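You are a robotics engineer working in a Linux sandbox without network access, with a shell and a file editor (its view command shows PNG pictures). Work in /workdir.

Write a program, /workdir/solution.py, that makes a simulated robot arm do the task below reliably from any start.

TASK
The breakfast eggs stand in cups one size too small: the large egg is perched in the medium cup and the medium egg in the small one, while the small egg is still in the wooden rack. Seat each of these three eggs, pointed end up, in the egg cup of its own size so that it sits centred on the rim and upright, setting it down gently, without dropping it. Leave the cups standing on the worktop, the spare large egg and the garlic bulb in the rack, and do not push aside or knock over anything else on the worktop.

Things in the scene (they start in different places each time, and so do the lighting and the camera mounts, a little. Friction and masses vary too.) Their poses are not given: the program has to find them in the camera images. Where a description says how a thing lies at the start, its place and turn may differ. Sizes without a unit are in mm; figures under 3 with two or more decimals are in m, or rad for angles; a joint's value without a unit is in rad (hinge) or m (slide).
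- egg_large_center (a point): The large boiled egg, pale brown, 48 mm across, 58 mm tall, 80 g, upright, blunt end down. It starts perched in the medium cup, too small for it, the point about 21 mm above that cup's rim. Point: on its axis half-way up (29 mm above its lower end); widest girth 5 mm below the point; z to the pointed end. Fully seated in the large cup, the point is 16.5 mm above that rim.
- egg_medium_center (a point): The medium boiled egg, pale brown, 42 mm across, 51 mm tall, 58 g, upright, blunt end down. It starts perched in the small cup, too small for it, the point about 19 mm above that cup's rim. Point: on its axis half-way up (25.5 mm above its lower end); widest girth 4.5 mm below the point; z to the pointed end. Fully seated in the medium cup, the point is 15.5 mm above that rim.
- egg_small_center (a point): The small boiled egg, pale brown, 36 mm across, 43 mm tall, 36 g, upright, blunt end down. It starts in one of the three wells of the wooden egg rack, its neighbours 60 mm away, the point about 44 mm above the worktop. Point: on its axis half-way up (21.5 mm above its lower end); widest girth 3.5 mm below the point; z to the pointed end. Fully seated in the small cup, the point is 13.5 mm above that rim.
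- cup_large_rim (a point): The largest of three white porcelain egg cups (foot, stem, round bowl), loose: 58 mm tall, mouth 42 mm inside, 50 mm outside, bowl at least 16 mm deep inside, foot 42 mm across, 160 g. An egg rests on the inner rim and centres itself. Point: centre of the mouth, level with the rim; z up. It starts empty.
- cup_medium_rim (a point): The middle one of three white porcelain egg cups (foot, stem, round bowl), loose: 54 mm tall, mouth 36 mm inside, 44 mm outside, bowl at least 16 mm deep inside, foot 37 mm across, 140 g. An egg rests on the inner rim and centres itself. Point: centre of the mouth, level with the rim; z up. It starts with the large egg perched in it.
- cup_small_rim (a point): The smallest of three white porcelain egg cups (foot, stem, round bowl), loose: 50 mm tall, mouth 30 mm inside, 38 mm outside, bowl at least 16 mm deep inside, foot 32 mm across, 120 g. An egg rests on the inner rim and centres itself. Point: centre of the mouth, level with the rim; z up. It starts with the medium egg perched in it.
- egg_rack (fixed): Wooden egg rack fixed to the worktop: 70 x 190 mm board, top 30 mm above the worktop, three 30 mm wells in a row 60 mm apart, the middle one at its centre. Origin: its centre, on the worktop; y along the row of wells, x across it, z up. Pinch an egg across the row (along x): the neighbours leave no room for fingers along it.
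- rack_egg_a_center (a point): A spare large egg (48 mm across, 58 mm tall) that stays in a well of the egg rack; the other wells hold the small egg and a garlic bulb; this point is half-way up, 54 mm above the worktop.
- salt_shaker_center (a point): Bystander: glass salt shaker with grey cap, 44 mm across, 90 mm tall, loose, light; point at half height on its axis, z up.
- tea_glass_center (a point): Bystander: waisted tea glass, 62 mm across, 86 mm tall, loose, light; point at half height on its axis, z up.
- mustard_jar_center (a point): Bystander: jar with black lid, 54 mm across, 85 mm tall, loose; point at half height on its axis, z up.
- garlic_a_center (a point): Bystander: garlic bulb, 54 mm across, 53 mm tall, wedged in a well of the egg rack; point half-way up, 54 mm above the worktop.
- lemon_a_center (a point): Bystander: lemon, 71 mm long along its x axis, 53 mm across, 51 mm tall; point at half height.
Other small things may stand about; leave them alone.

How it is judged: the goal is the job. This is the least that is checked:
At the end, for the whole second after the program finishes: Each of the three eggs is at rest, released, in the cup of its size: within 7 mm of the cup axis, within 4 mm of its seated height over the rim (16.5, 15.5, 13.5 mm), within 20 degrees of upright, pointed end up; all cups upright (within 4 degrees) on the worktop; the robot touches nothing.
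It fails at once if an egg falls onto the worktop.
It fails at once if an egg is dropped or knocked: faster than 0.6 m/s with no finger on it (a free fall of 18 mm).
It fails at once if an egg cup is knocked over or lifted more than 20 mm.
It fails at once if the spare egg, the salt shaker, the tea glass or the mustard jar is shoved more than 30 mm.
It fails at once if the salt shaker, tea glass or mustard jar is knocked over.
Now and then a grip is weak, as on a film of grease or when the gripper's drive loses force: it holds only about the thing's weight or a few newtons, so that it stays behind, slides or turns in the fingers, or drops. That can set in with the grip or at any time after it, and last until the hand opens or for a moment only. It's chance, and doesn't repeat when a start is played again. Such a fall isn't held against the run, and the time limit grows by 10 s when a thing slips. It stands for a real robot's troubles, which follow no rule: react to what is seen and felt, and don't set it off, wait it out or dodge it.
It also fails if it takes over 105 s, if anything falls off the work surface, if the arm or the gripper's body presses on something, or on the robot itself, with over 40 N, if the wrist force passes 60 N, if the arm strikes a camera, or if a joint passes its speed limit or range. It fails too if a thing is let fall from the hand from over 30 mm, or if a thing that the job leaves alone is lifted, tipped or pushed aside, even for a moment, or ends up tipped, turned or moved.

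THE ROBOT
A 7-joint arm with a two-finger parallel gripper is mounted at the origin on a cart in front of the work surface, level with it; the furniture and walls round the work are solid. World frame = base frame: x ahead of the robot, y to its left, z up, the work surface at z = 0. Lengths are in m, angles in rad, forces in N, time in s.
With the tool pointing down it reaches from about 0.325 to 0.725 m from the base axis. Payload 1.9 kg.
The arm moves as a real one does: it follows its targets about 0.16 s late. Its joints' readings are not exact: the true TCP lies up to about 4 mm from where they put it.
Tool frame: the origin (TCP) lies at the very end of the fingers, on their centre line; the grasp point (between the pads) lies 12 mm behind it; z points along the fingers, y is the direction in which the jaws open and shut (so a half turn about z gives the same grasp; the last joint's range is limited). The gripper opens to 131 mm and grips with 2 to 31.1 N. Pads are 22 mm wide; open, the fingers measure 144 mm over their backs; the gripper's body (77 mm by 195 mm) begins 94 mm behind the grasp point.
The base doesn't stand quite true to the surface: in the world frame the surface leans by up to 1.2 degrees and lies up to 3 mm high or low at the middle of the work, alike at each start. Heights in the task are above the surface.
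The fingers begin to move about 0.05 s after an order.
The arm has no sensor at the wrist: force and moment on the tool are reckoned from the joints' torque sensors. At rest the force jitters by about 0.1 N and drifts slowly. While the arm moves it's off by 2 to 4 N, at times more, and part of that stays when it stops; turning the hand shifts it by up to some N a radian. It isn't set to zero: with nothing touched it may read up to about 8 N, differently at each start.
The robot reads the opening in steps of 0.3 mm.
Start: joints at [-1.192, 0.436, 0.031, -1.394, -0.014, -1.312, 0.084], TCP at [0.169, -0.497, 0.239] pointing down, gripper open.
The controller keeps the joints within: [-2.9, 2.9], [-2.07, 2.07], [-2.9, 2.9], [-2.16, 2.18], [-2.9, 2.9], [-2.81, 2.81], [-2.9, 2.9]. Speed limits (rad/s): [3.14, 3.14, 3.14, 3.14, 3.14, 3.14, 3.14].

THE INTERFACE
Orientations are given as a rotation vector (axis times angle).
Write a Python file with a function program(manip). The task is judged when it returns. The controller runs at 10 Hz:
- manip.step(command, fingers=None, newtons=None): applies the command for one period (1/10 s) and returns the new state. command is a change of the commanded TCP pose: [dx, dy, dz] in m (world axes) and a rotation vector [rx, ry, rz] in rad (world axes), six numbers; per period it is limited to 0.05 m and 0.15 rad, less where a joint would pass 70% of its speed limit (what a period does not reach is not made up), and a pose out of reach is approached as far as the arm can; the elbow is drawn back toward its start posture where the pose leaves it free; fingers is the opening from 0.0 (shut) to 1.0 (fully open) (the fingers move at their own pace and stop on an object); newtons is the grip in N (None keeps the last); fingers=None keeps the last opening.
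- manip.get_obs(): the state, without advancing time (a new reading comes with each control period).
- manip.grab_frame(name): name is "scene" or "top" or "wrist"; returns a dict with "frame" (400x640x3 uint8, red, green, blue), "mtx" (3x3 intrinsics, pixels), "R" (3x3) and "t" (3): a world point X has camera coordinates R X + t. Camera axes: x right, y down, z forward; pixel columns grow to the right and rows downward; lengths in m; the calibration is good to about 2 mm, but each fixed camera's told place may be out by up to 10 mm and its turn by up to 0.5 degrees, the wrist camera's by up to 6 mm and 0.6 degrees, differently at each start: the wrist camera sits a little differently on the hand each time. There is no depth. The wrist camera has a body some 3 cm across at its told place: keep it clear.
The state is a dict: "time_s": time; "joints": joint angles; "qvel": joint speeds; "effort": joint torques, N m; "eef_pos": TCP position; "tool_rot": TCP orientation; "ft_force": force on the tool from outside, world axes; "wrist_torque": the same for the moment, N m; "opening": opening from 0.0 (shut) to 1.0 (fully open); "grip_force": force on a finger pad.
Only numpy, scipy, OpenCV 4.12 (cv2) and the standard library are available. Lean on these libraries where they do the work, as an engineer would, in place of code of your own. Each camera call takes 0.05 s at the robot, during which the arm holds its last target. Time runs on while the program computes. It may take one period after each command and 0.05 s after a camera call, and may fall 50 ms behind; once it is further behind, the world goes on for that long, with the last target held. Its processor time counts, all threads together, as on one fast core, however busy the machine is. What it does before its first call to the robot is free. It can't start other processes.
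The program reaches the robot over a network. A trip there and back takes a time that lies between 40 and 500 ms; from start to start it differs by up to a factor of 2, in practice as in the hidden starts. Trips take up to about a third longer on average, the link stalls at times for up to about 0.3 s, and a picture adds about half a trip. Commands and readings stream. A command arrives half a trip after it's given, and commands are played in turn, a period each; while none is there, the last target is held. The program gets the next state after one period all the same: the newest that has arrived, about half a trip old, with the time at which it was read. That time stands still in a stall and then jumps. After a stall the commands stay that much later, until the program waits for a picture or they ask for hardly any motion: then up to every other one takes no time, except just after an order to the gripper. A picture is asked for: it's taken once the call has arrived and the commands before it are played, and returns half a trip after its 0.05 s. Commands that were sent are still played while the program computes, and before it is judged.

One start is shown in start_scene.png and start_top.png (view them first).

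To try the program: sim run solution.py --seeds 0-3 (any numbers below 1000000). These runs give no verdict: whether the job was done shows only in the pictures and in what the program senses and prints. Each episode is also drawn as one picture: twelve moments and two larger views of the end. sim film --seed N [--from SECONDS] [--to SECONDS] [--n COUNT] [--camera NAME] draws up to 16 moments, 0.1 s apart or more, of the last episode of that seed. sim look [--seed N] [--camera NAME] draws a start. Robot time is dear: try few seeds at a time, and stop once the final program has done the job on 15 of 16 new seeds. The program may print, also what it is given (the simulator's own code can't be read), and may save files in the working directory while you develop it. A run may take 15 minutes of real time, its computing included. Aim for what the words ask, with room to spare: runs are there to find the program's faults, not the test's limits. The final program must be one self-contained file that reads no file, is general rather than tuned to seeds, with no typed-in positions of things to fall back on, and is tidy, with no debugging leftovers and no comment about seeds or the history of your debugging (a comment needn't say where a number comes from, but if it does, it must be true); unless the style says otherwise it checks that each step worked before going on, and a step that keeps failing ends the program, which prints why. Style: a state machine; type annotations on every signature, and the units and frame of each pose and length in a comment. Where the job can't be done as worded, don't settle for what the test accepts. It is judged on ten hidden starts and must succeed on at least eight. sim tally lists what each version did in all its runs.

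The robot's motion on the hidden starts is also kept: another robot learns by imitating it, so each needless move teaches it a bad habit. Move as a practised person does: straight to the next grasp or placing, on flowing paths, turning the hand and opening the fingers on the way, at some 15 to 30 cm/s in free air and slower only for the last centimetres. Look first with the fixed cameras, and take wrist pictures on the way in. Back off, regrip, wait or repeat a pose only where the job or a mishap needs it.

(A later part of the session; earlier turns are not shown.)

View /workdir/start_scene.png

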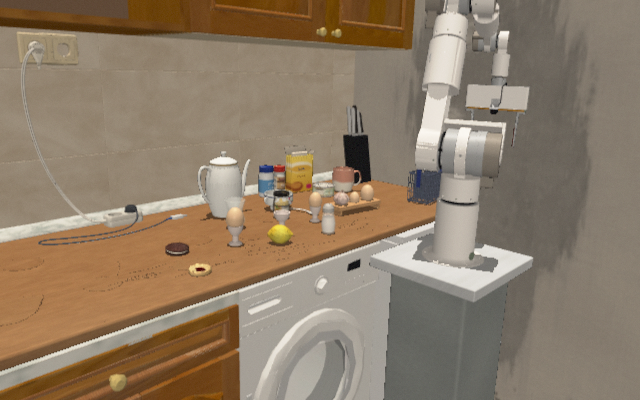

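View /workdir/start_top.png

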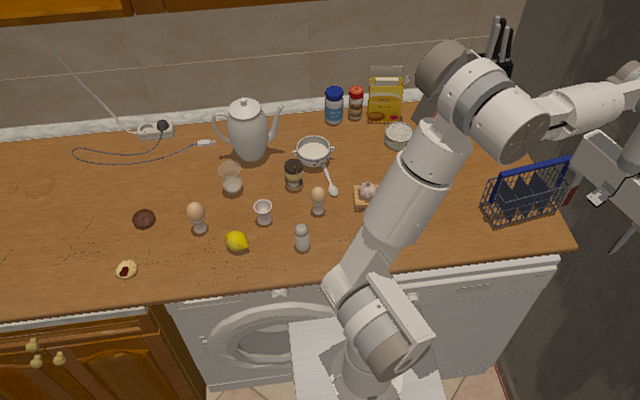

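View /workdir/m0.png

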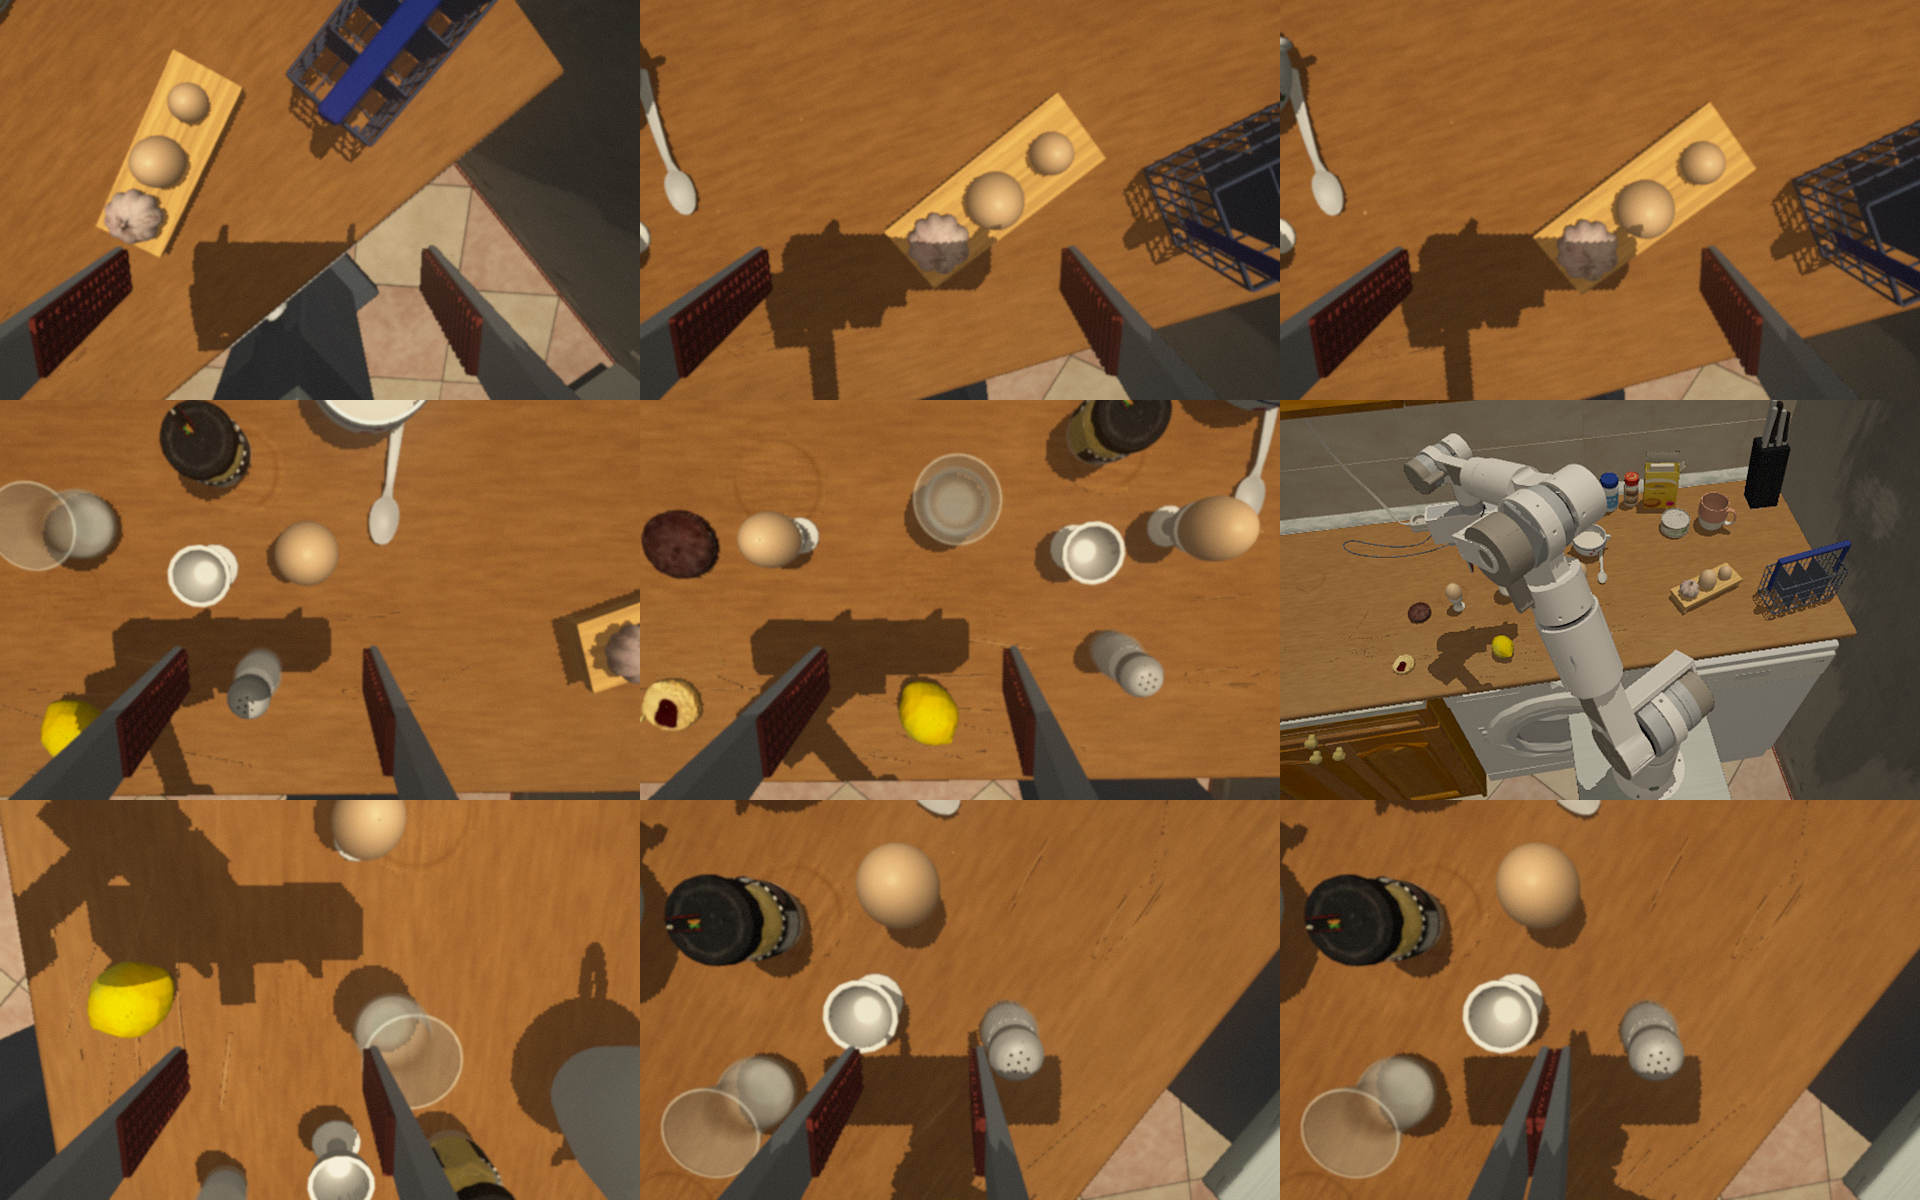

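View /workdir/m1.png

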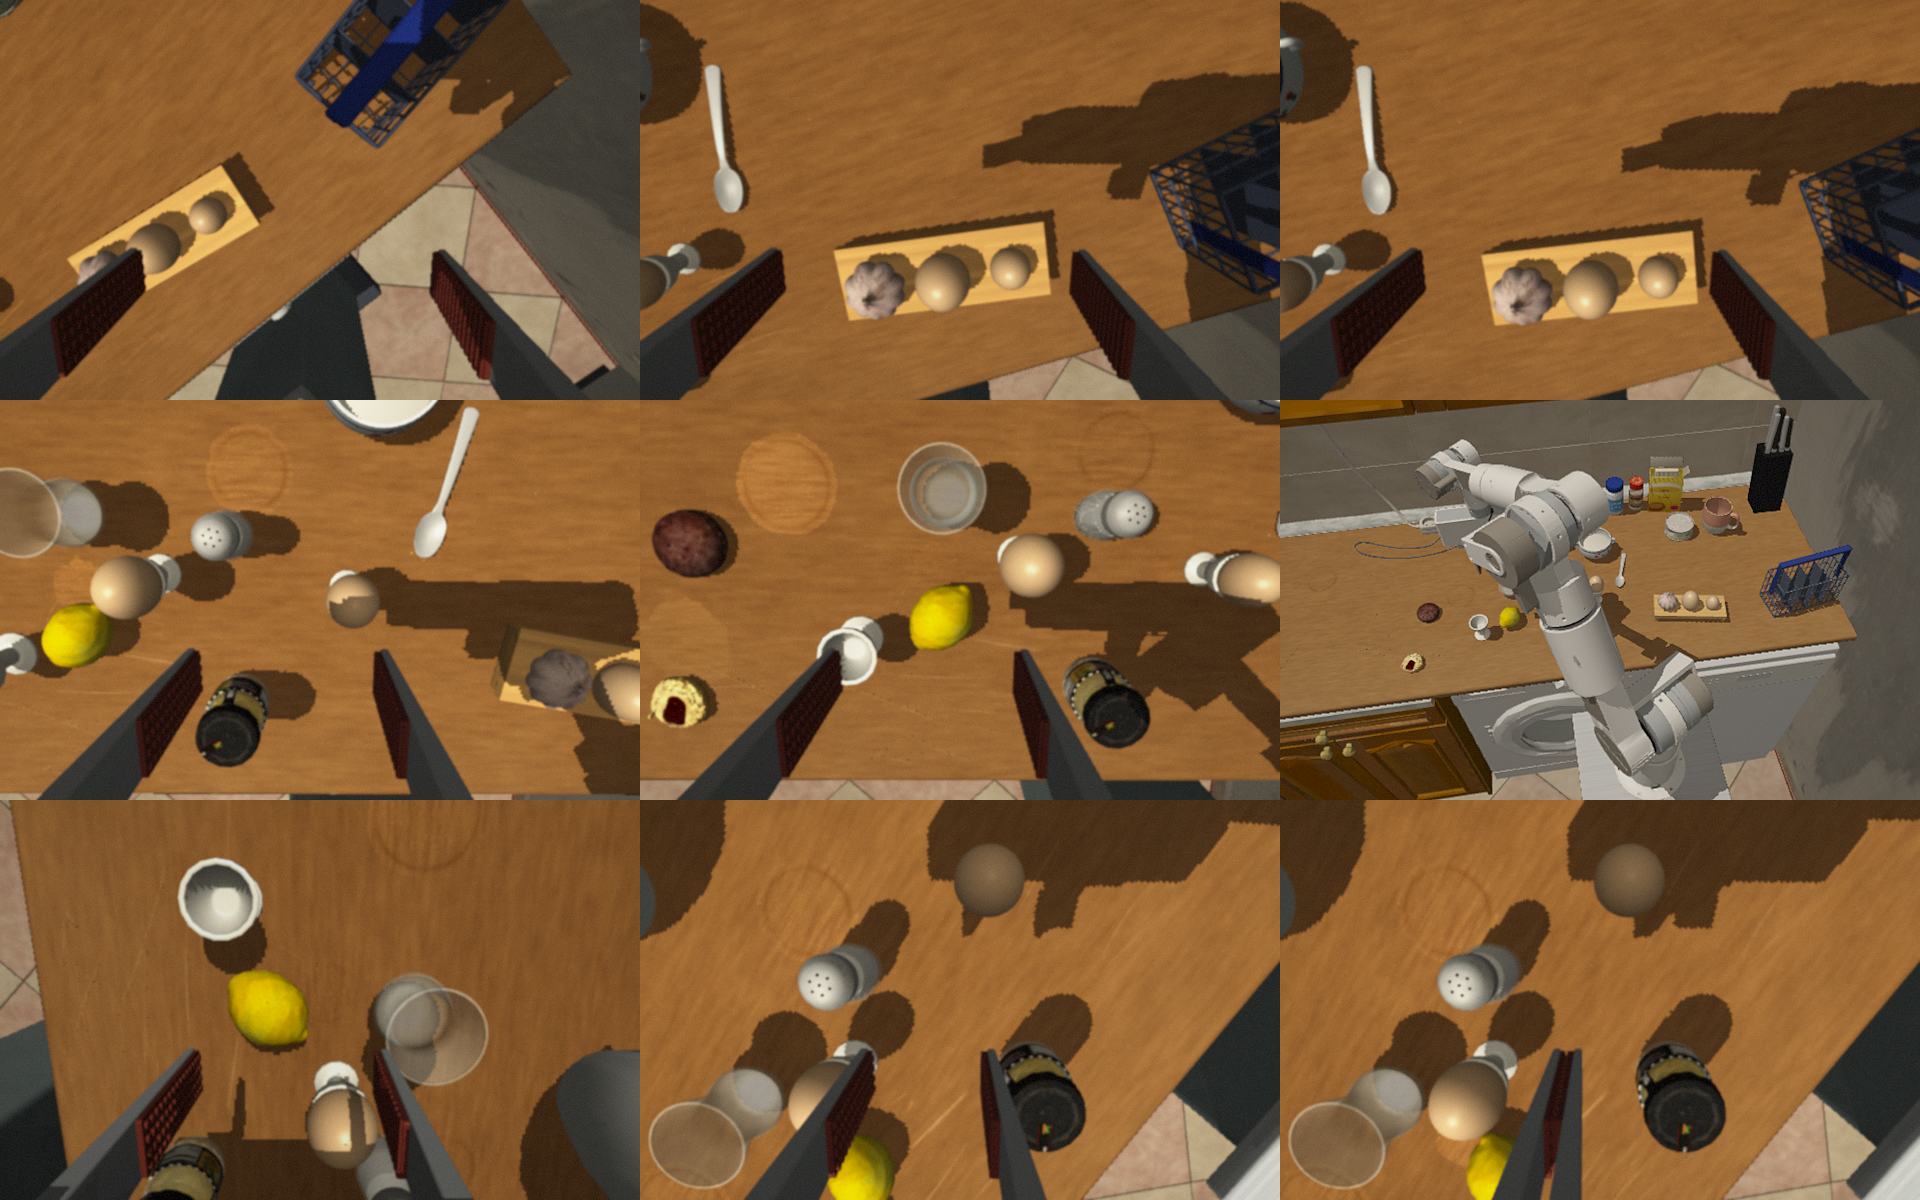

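```bash
cd /workdir; cat > dev/v2.py <<'E'
import pickle,numpy as np,cv2,glob
fn=sorted(glob.glob('data/p1_*'))
A=pickle.load(open(fn[0],'rb'))[1];B=pickle.load(open(fn[1],'rb'))[1]
def z(f,x,y,w,h,s,g=1): return cv2.resize((255*(f['frame'][y:y+h,x:x+w,::-1]/255)**g).astype('u1'),None,fx=s,fy=s,interpolation=cv2.INTER_NEAREST)
r1=np.hstack([z(A[5],0,230,160,170,3,.6),z(A[5],400,230,160,170,3,.6),z(A[13],100,230,160,170,3,.6),z(A[14],190,230,160,170,3,.6)])
r2=np.hstack([z(B[5],0,230,160,170,3,.6),z(B[5],400,230,160,170,3,.6),z(B[12],80,230,160,170,3,.6),z(B[12],300,230,160,170,3,.6)])
r3=np.hstack([z(A[13],165,160,120,110,4),z(B[12],160,45,120,110,4),z(A[13],200,30,120,110,4),z(B[13],290,30,120,110,4)])
cv2.imwrite('m.png',np.vstack([r1,r2,r3]))
def ch(im):
    f=cv2.GaussianBlur(im.astype('f4'),(0,0),.7)+2
    a=f[...,2]/f[...,0]; b=(f[...,1]-.5*(f[...,0]+f[...,2]))/f[...,0]
    return np.hstack([cv2.applyColorMap(np.clip(a*230,0,255).astype('u1'),cv2.COLORMAP_TURBO),cv2.applyColorMap(np.clip(128+b*800,0,255).astype('u1'),cv2.COLORMAP_TURBO)])
cv2.imwrite('m2.png',np.vstack([ch(x['frame']) for x in (A[5],B[7],B[12],B[0])]))
E
python3 dev/v2.py
```

View /workdir/m.png

View /workdir/m2.png

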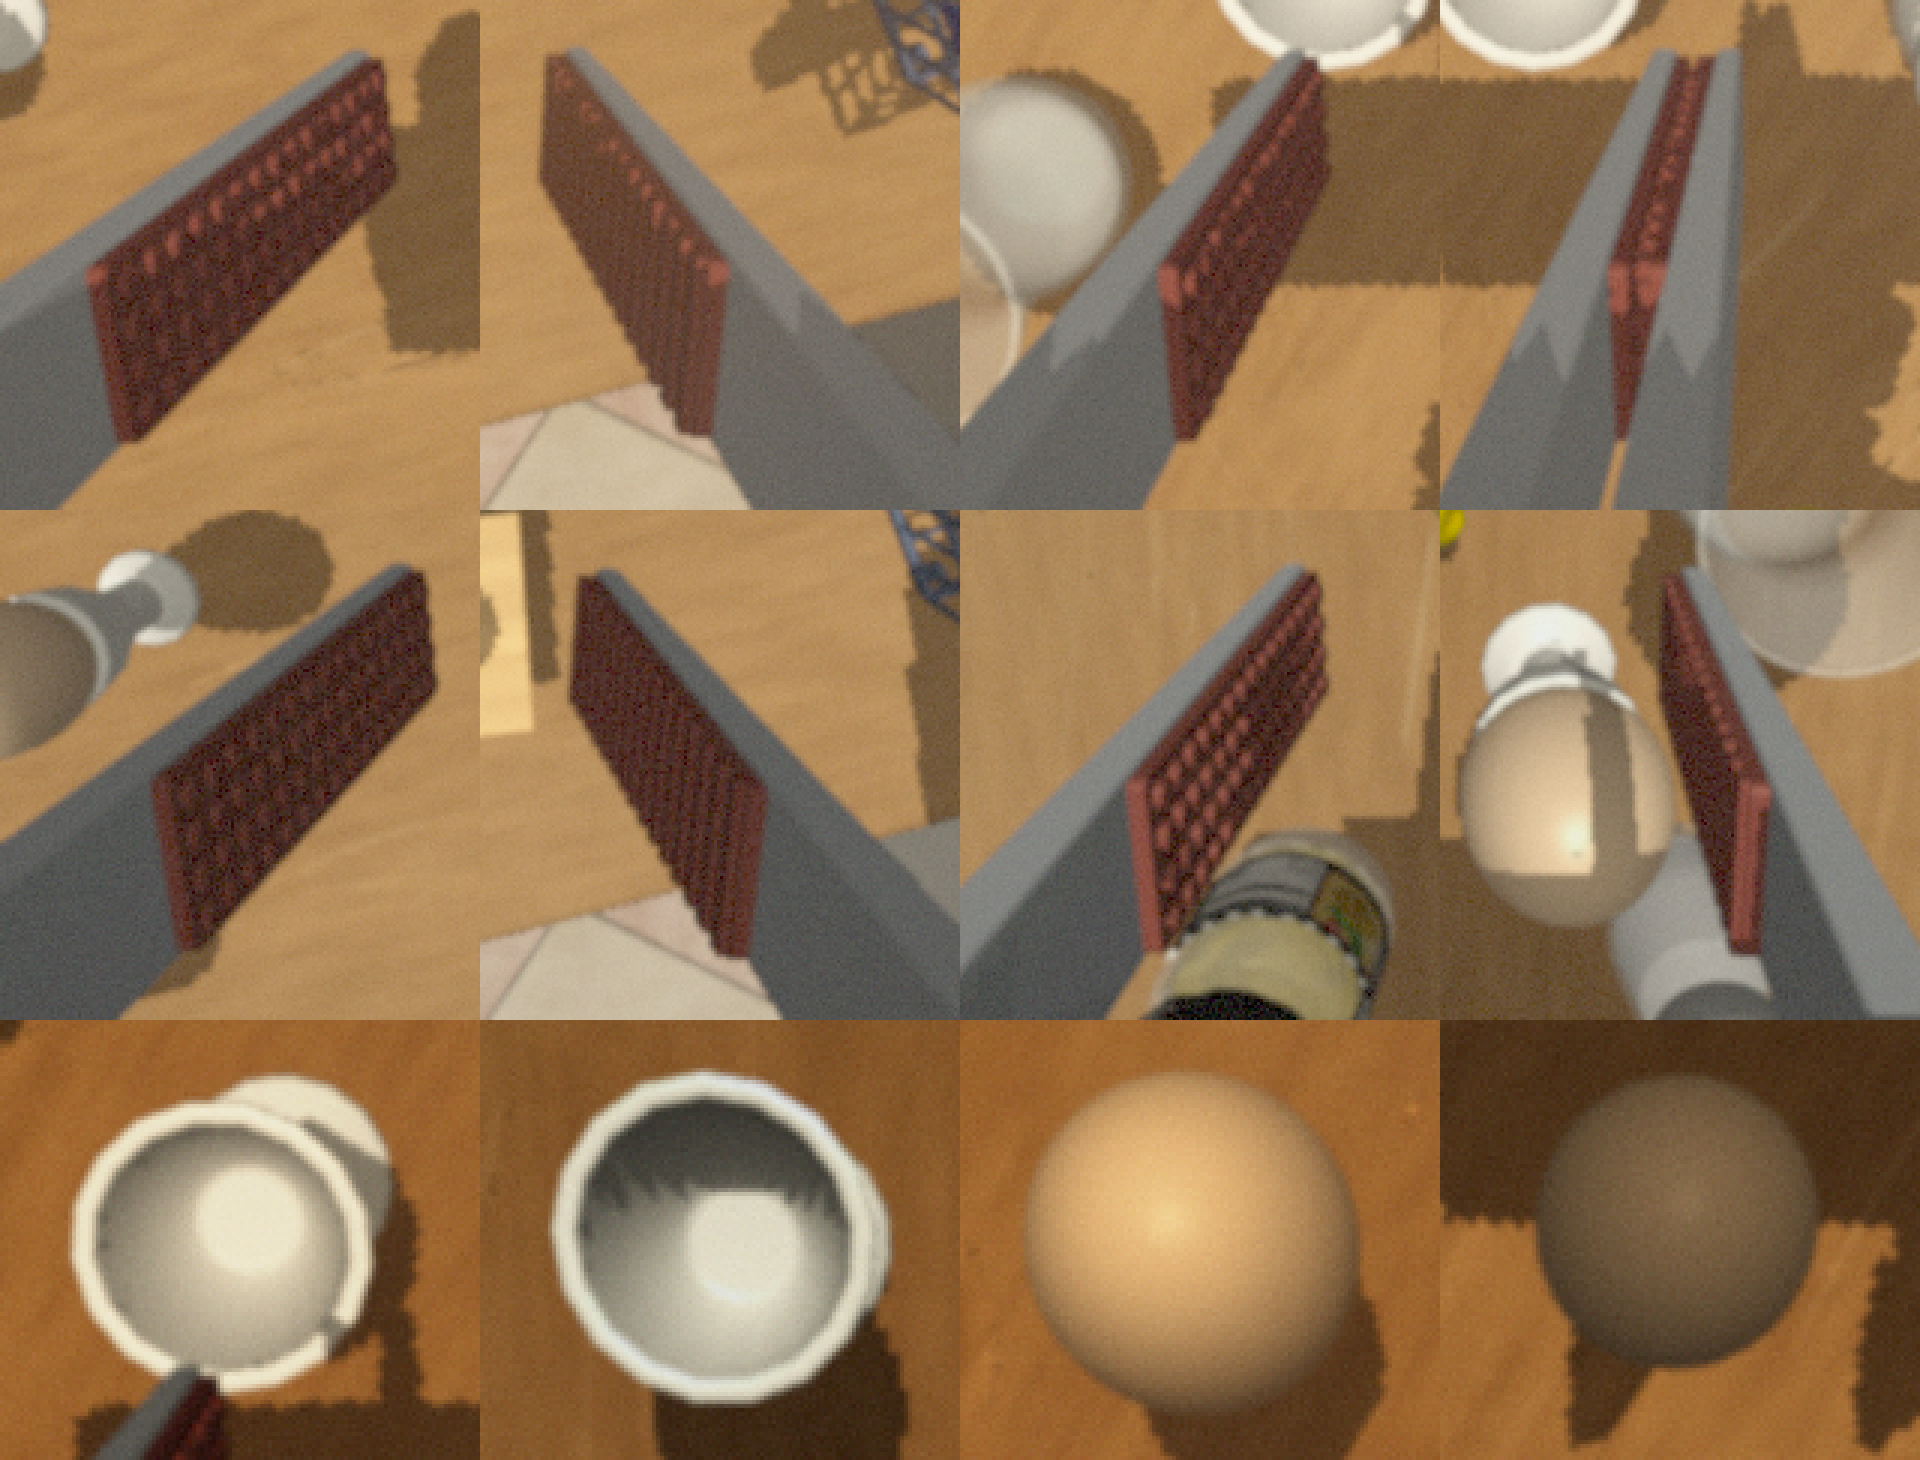

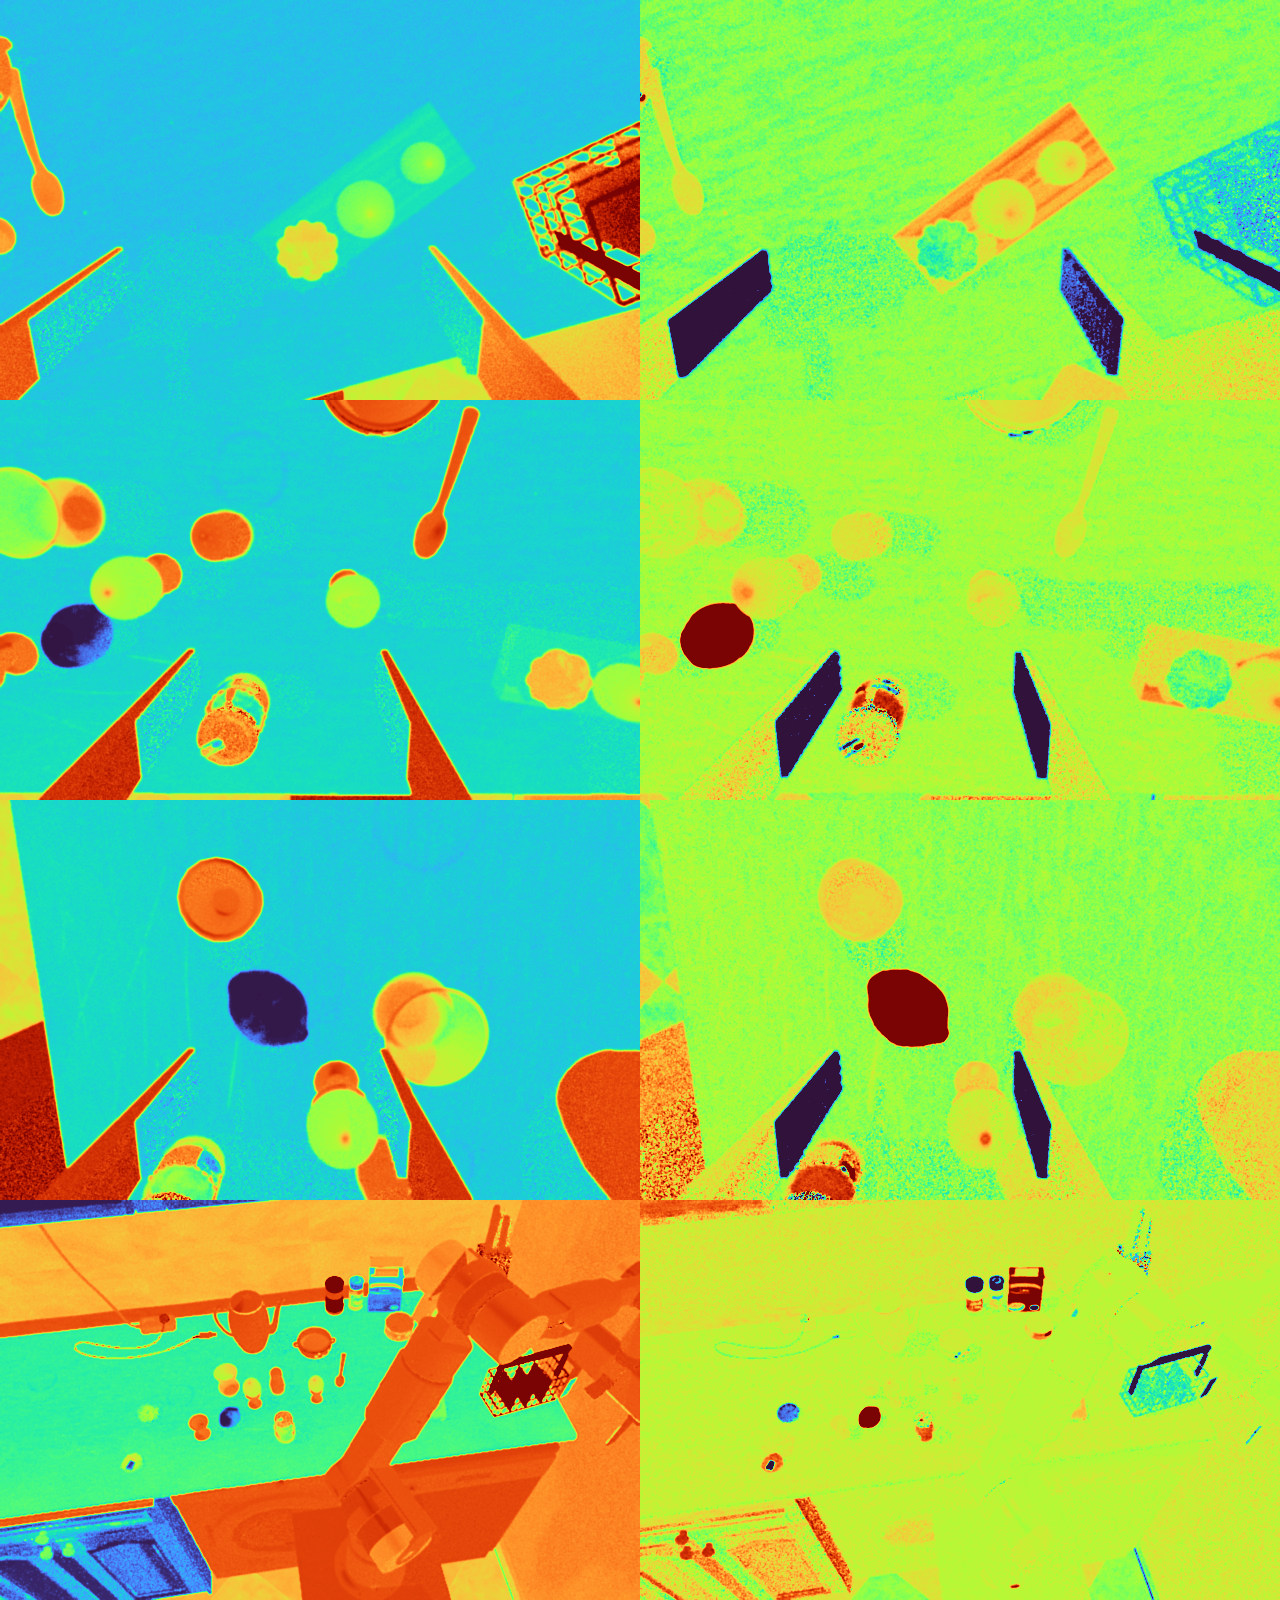

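```bash
cd /workdir; cat > dev/v3.py <<'E'
import numpy as np,cv2
out=[]
for i in (5,6,11,13,14,16,17,19):
    im=cv2.imread(f'looks/top_{i}.png')[135:265,165:365]
    f=im[...,::-1].astype('f4')+2
    a=f[...,2]/f[...,0]; w=np.median(a); L=f[...,0]/np.median(f[...,0])
    print(i,w,np.median(f,axis=(0,1)))
    u=lambda x:cv2.resize(x,None,fx=3.2,fy=3.2,interpolation=cv2.INTER_NEAREST)
    out.append(np.hstack([u(im),u(cv2.applyColorMap(np.clip((a-w)/(1-w)*220+25,0,255).astype('u1'),cv2.COLORMAP_TURBO)),u(cv2.applyColorMap(np.clip(L*140,0,255).astype('u1'),cv2.COLORMAP_TURBO))]))
cv2.imwrite('m.png',np.vstack(out[:4]));cv2.imwrite('m2.png',np.vstack(out[4:]))
E
python3 dev/v3.py
```

View /workdir/m.png

View /workdir/m2.png

```text
5 0.4074074 [163. 117.  67.]
6 0.45774648 [136.  99.  62.]
11 0.43283582 [135.  98.  58.]
13 0.46575344 [142. 107.  66.]
14 0.4236111 [145. 104.  61.]
16 0.4375 [160. 118.  70.]
17 0.38405797 [133.  93.  51.]
19 0.4388489 [138. 100.  60.]
```

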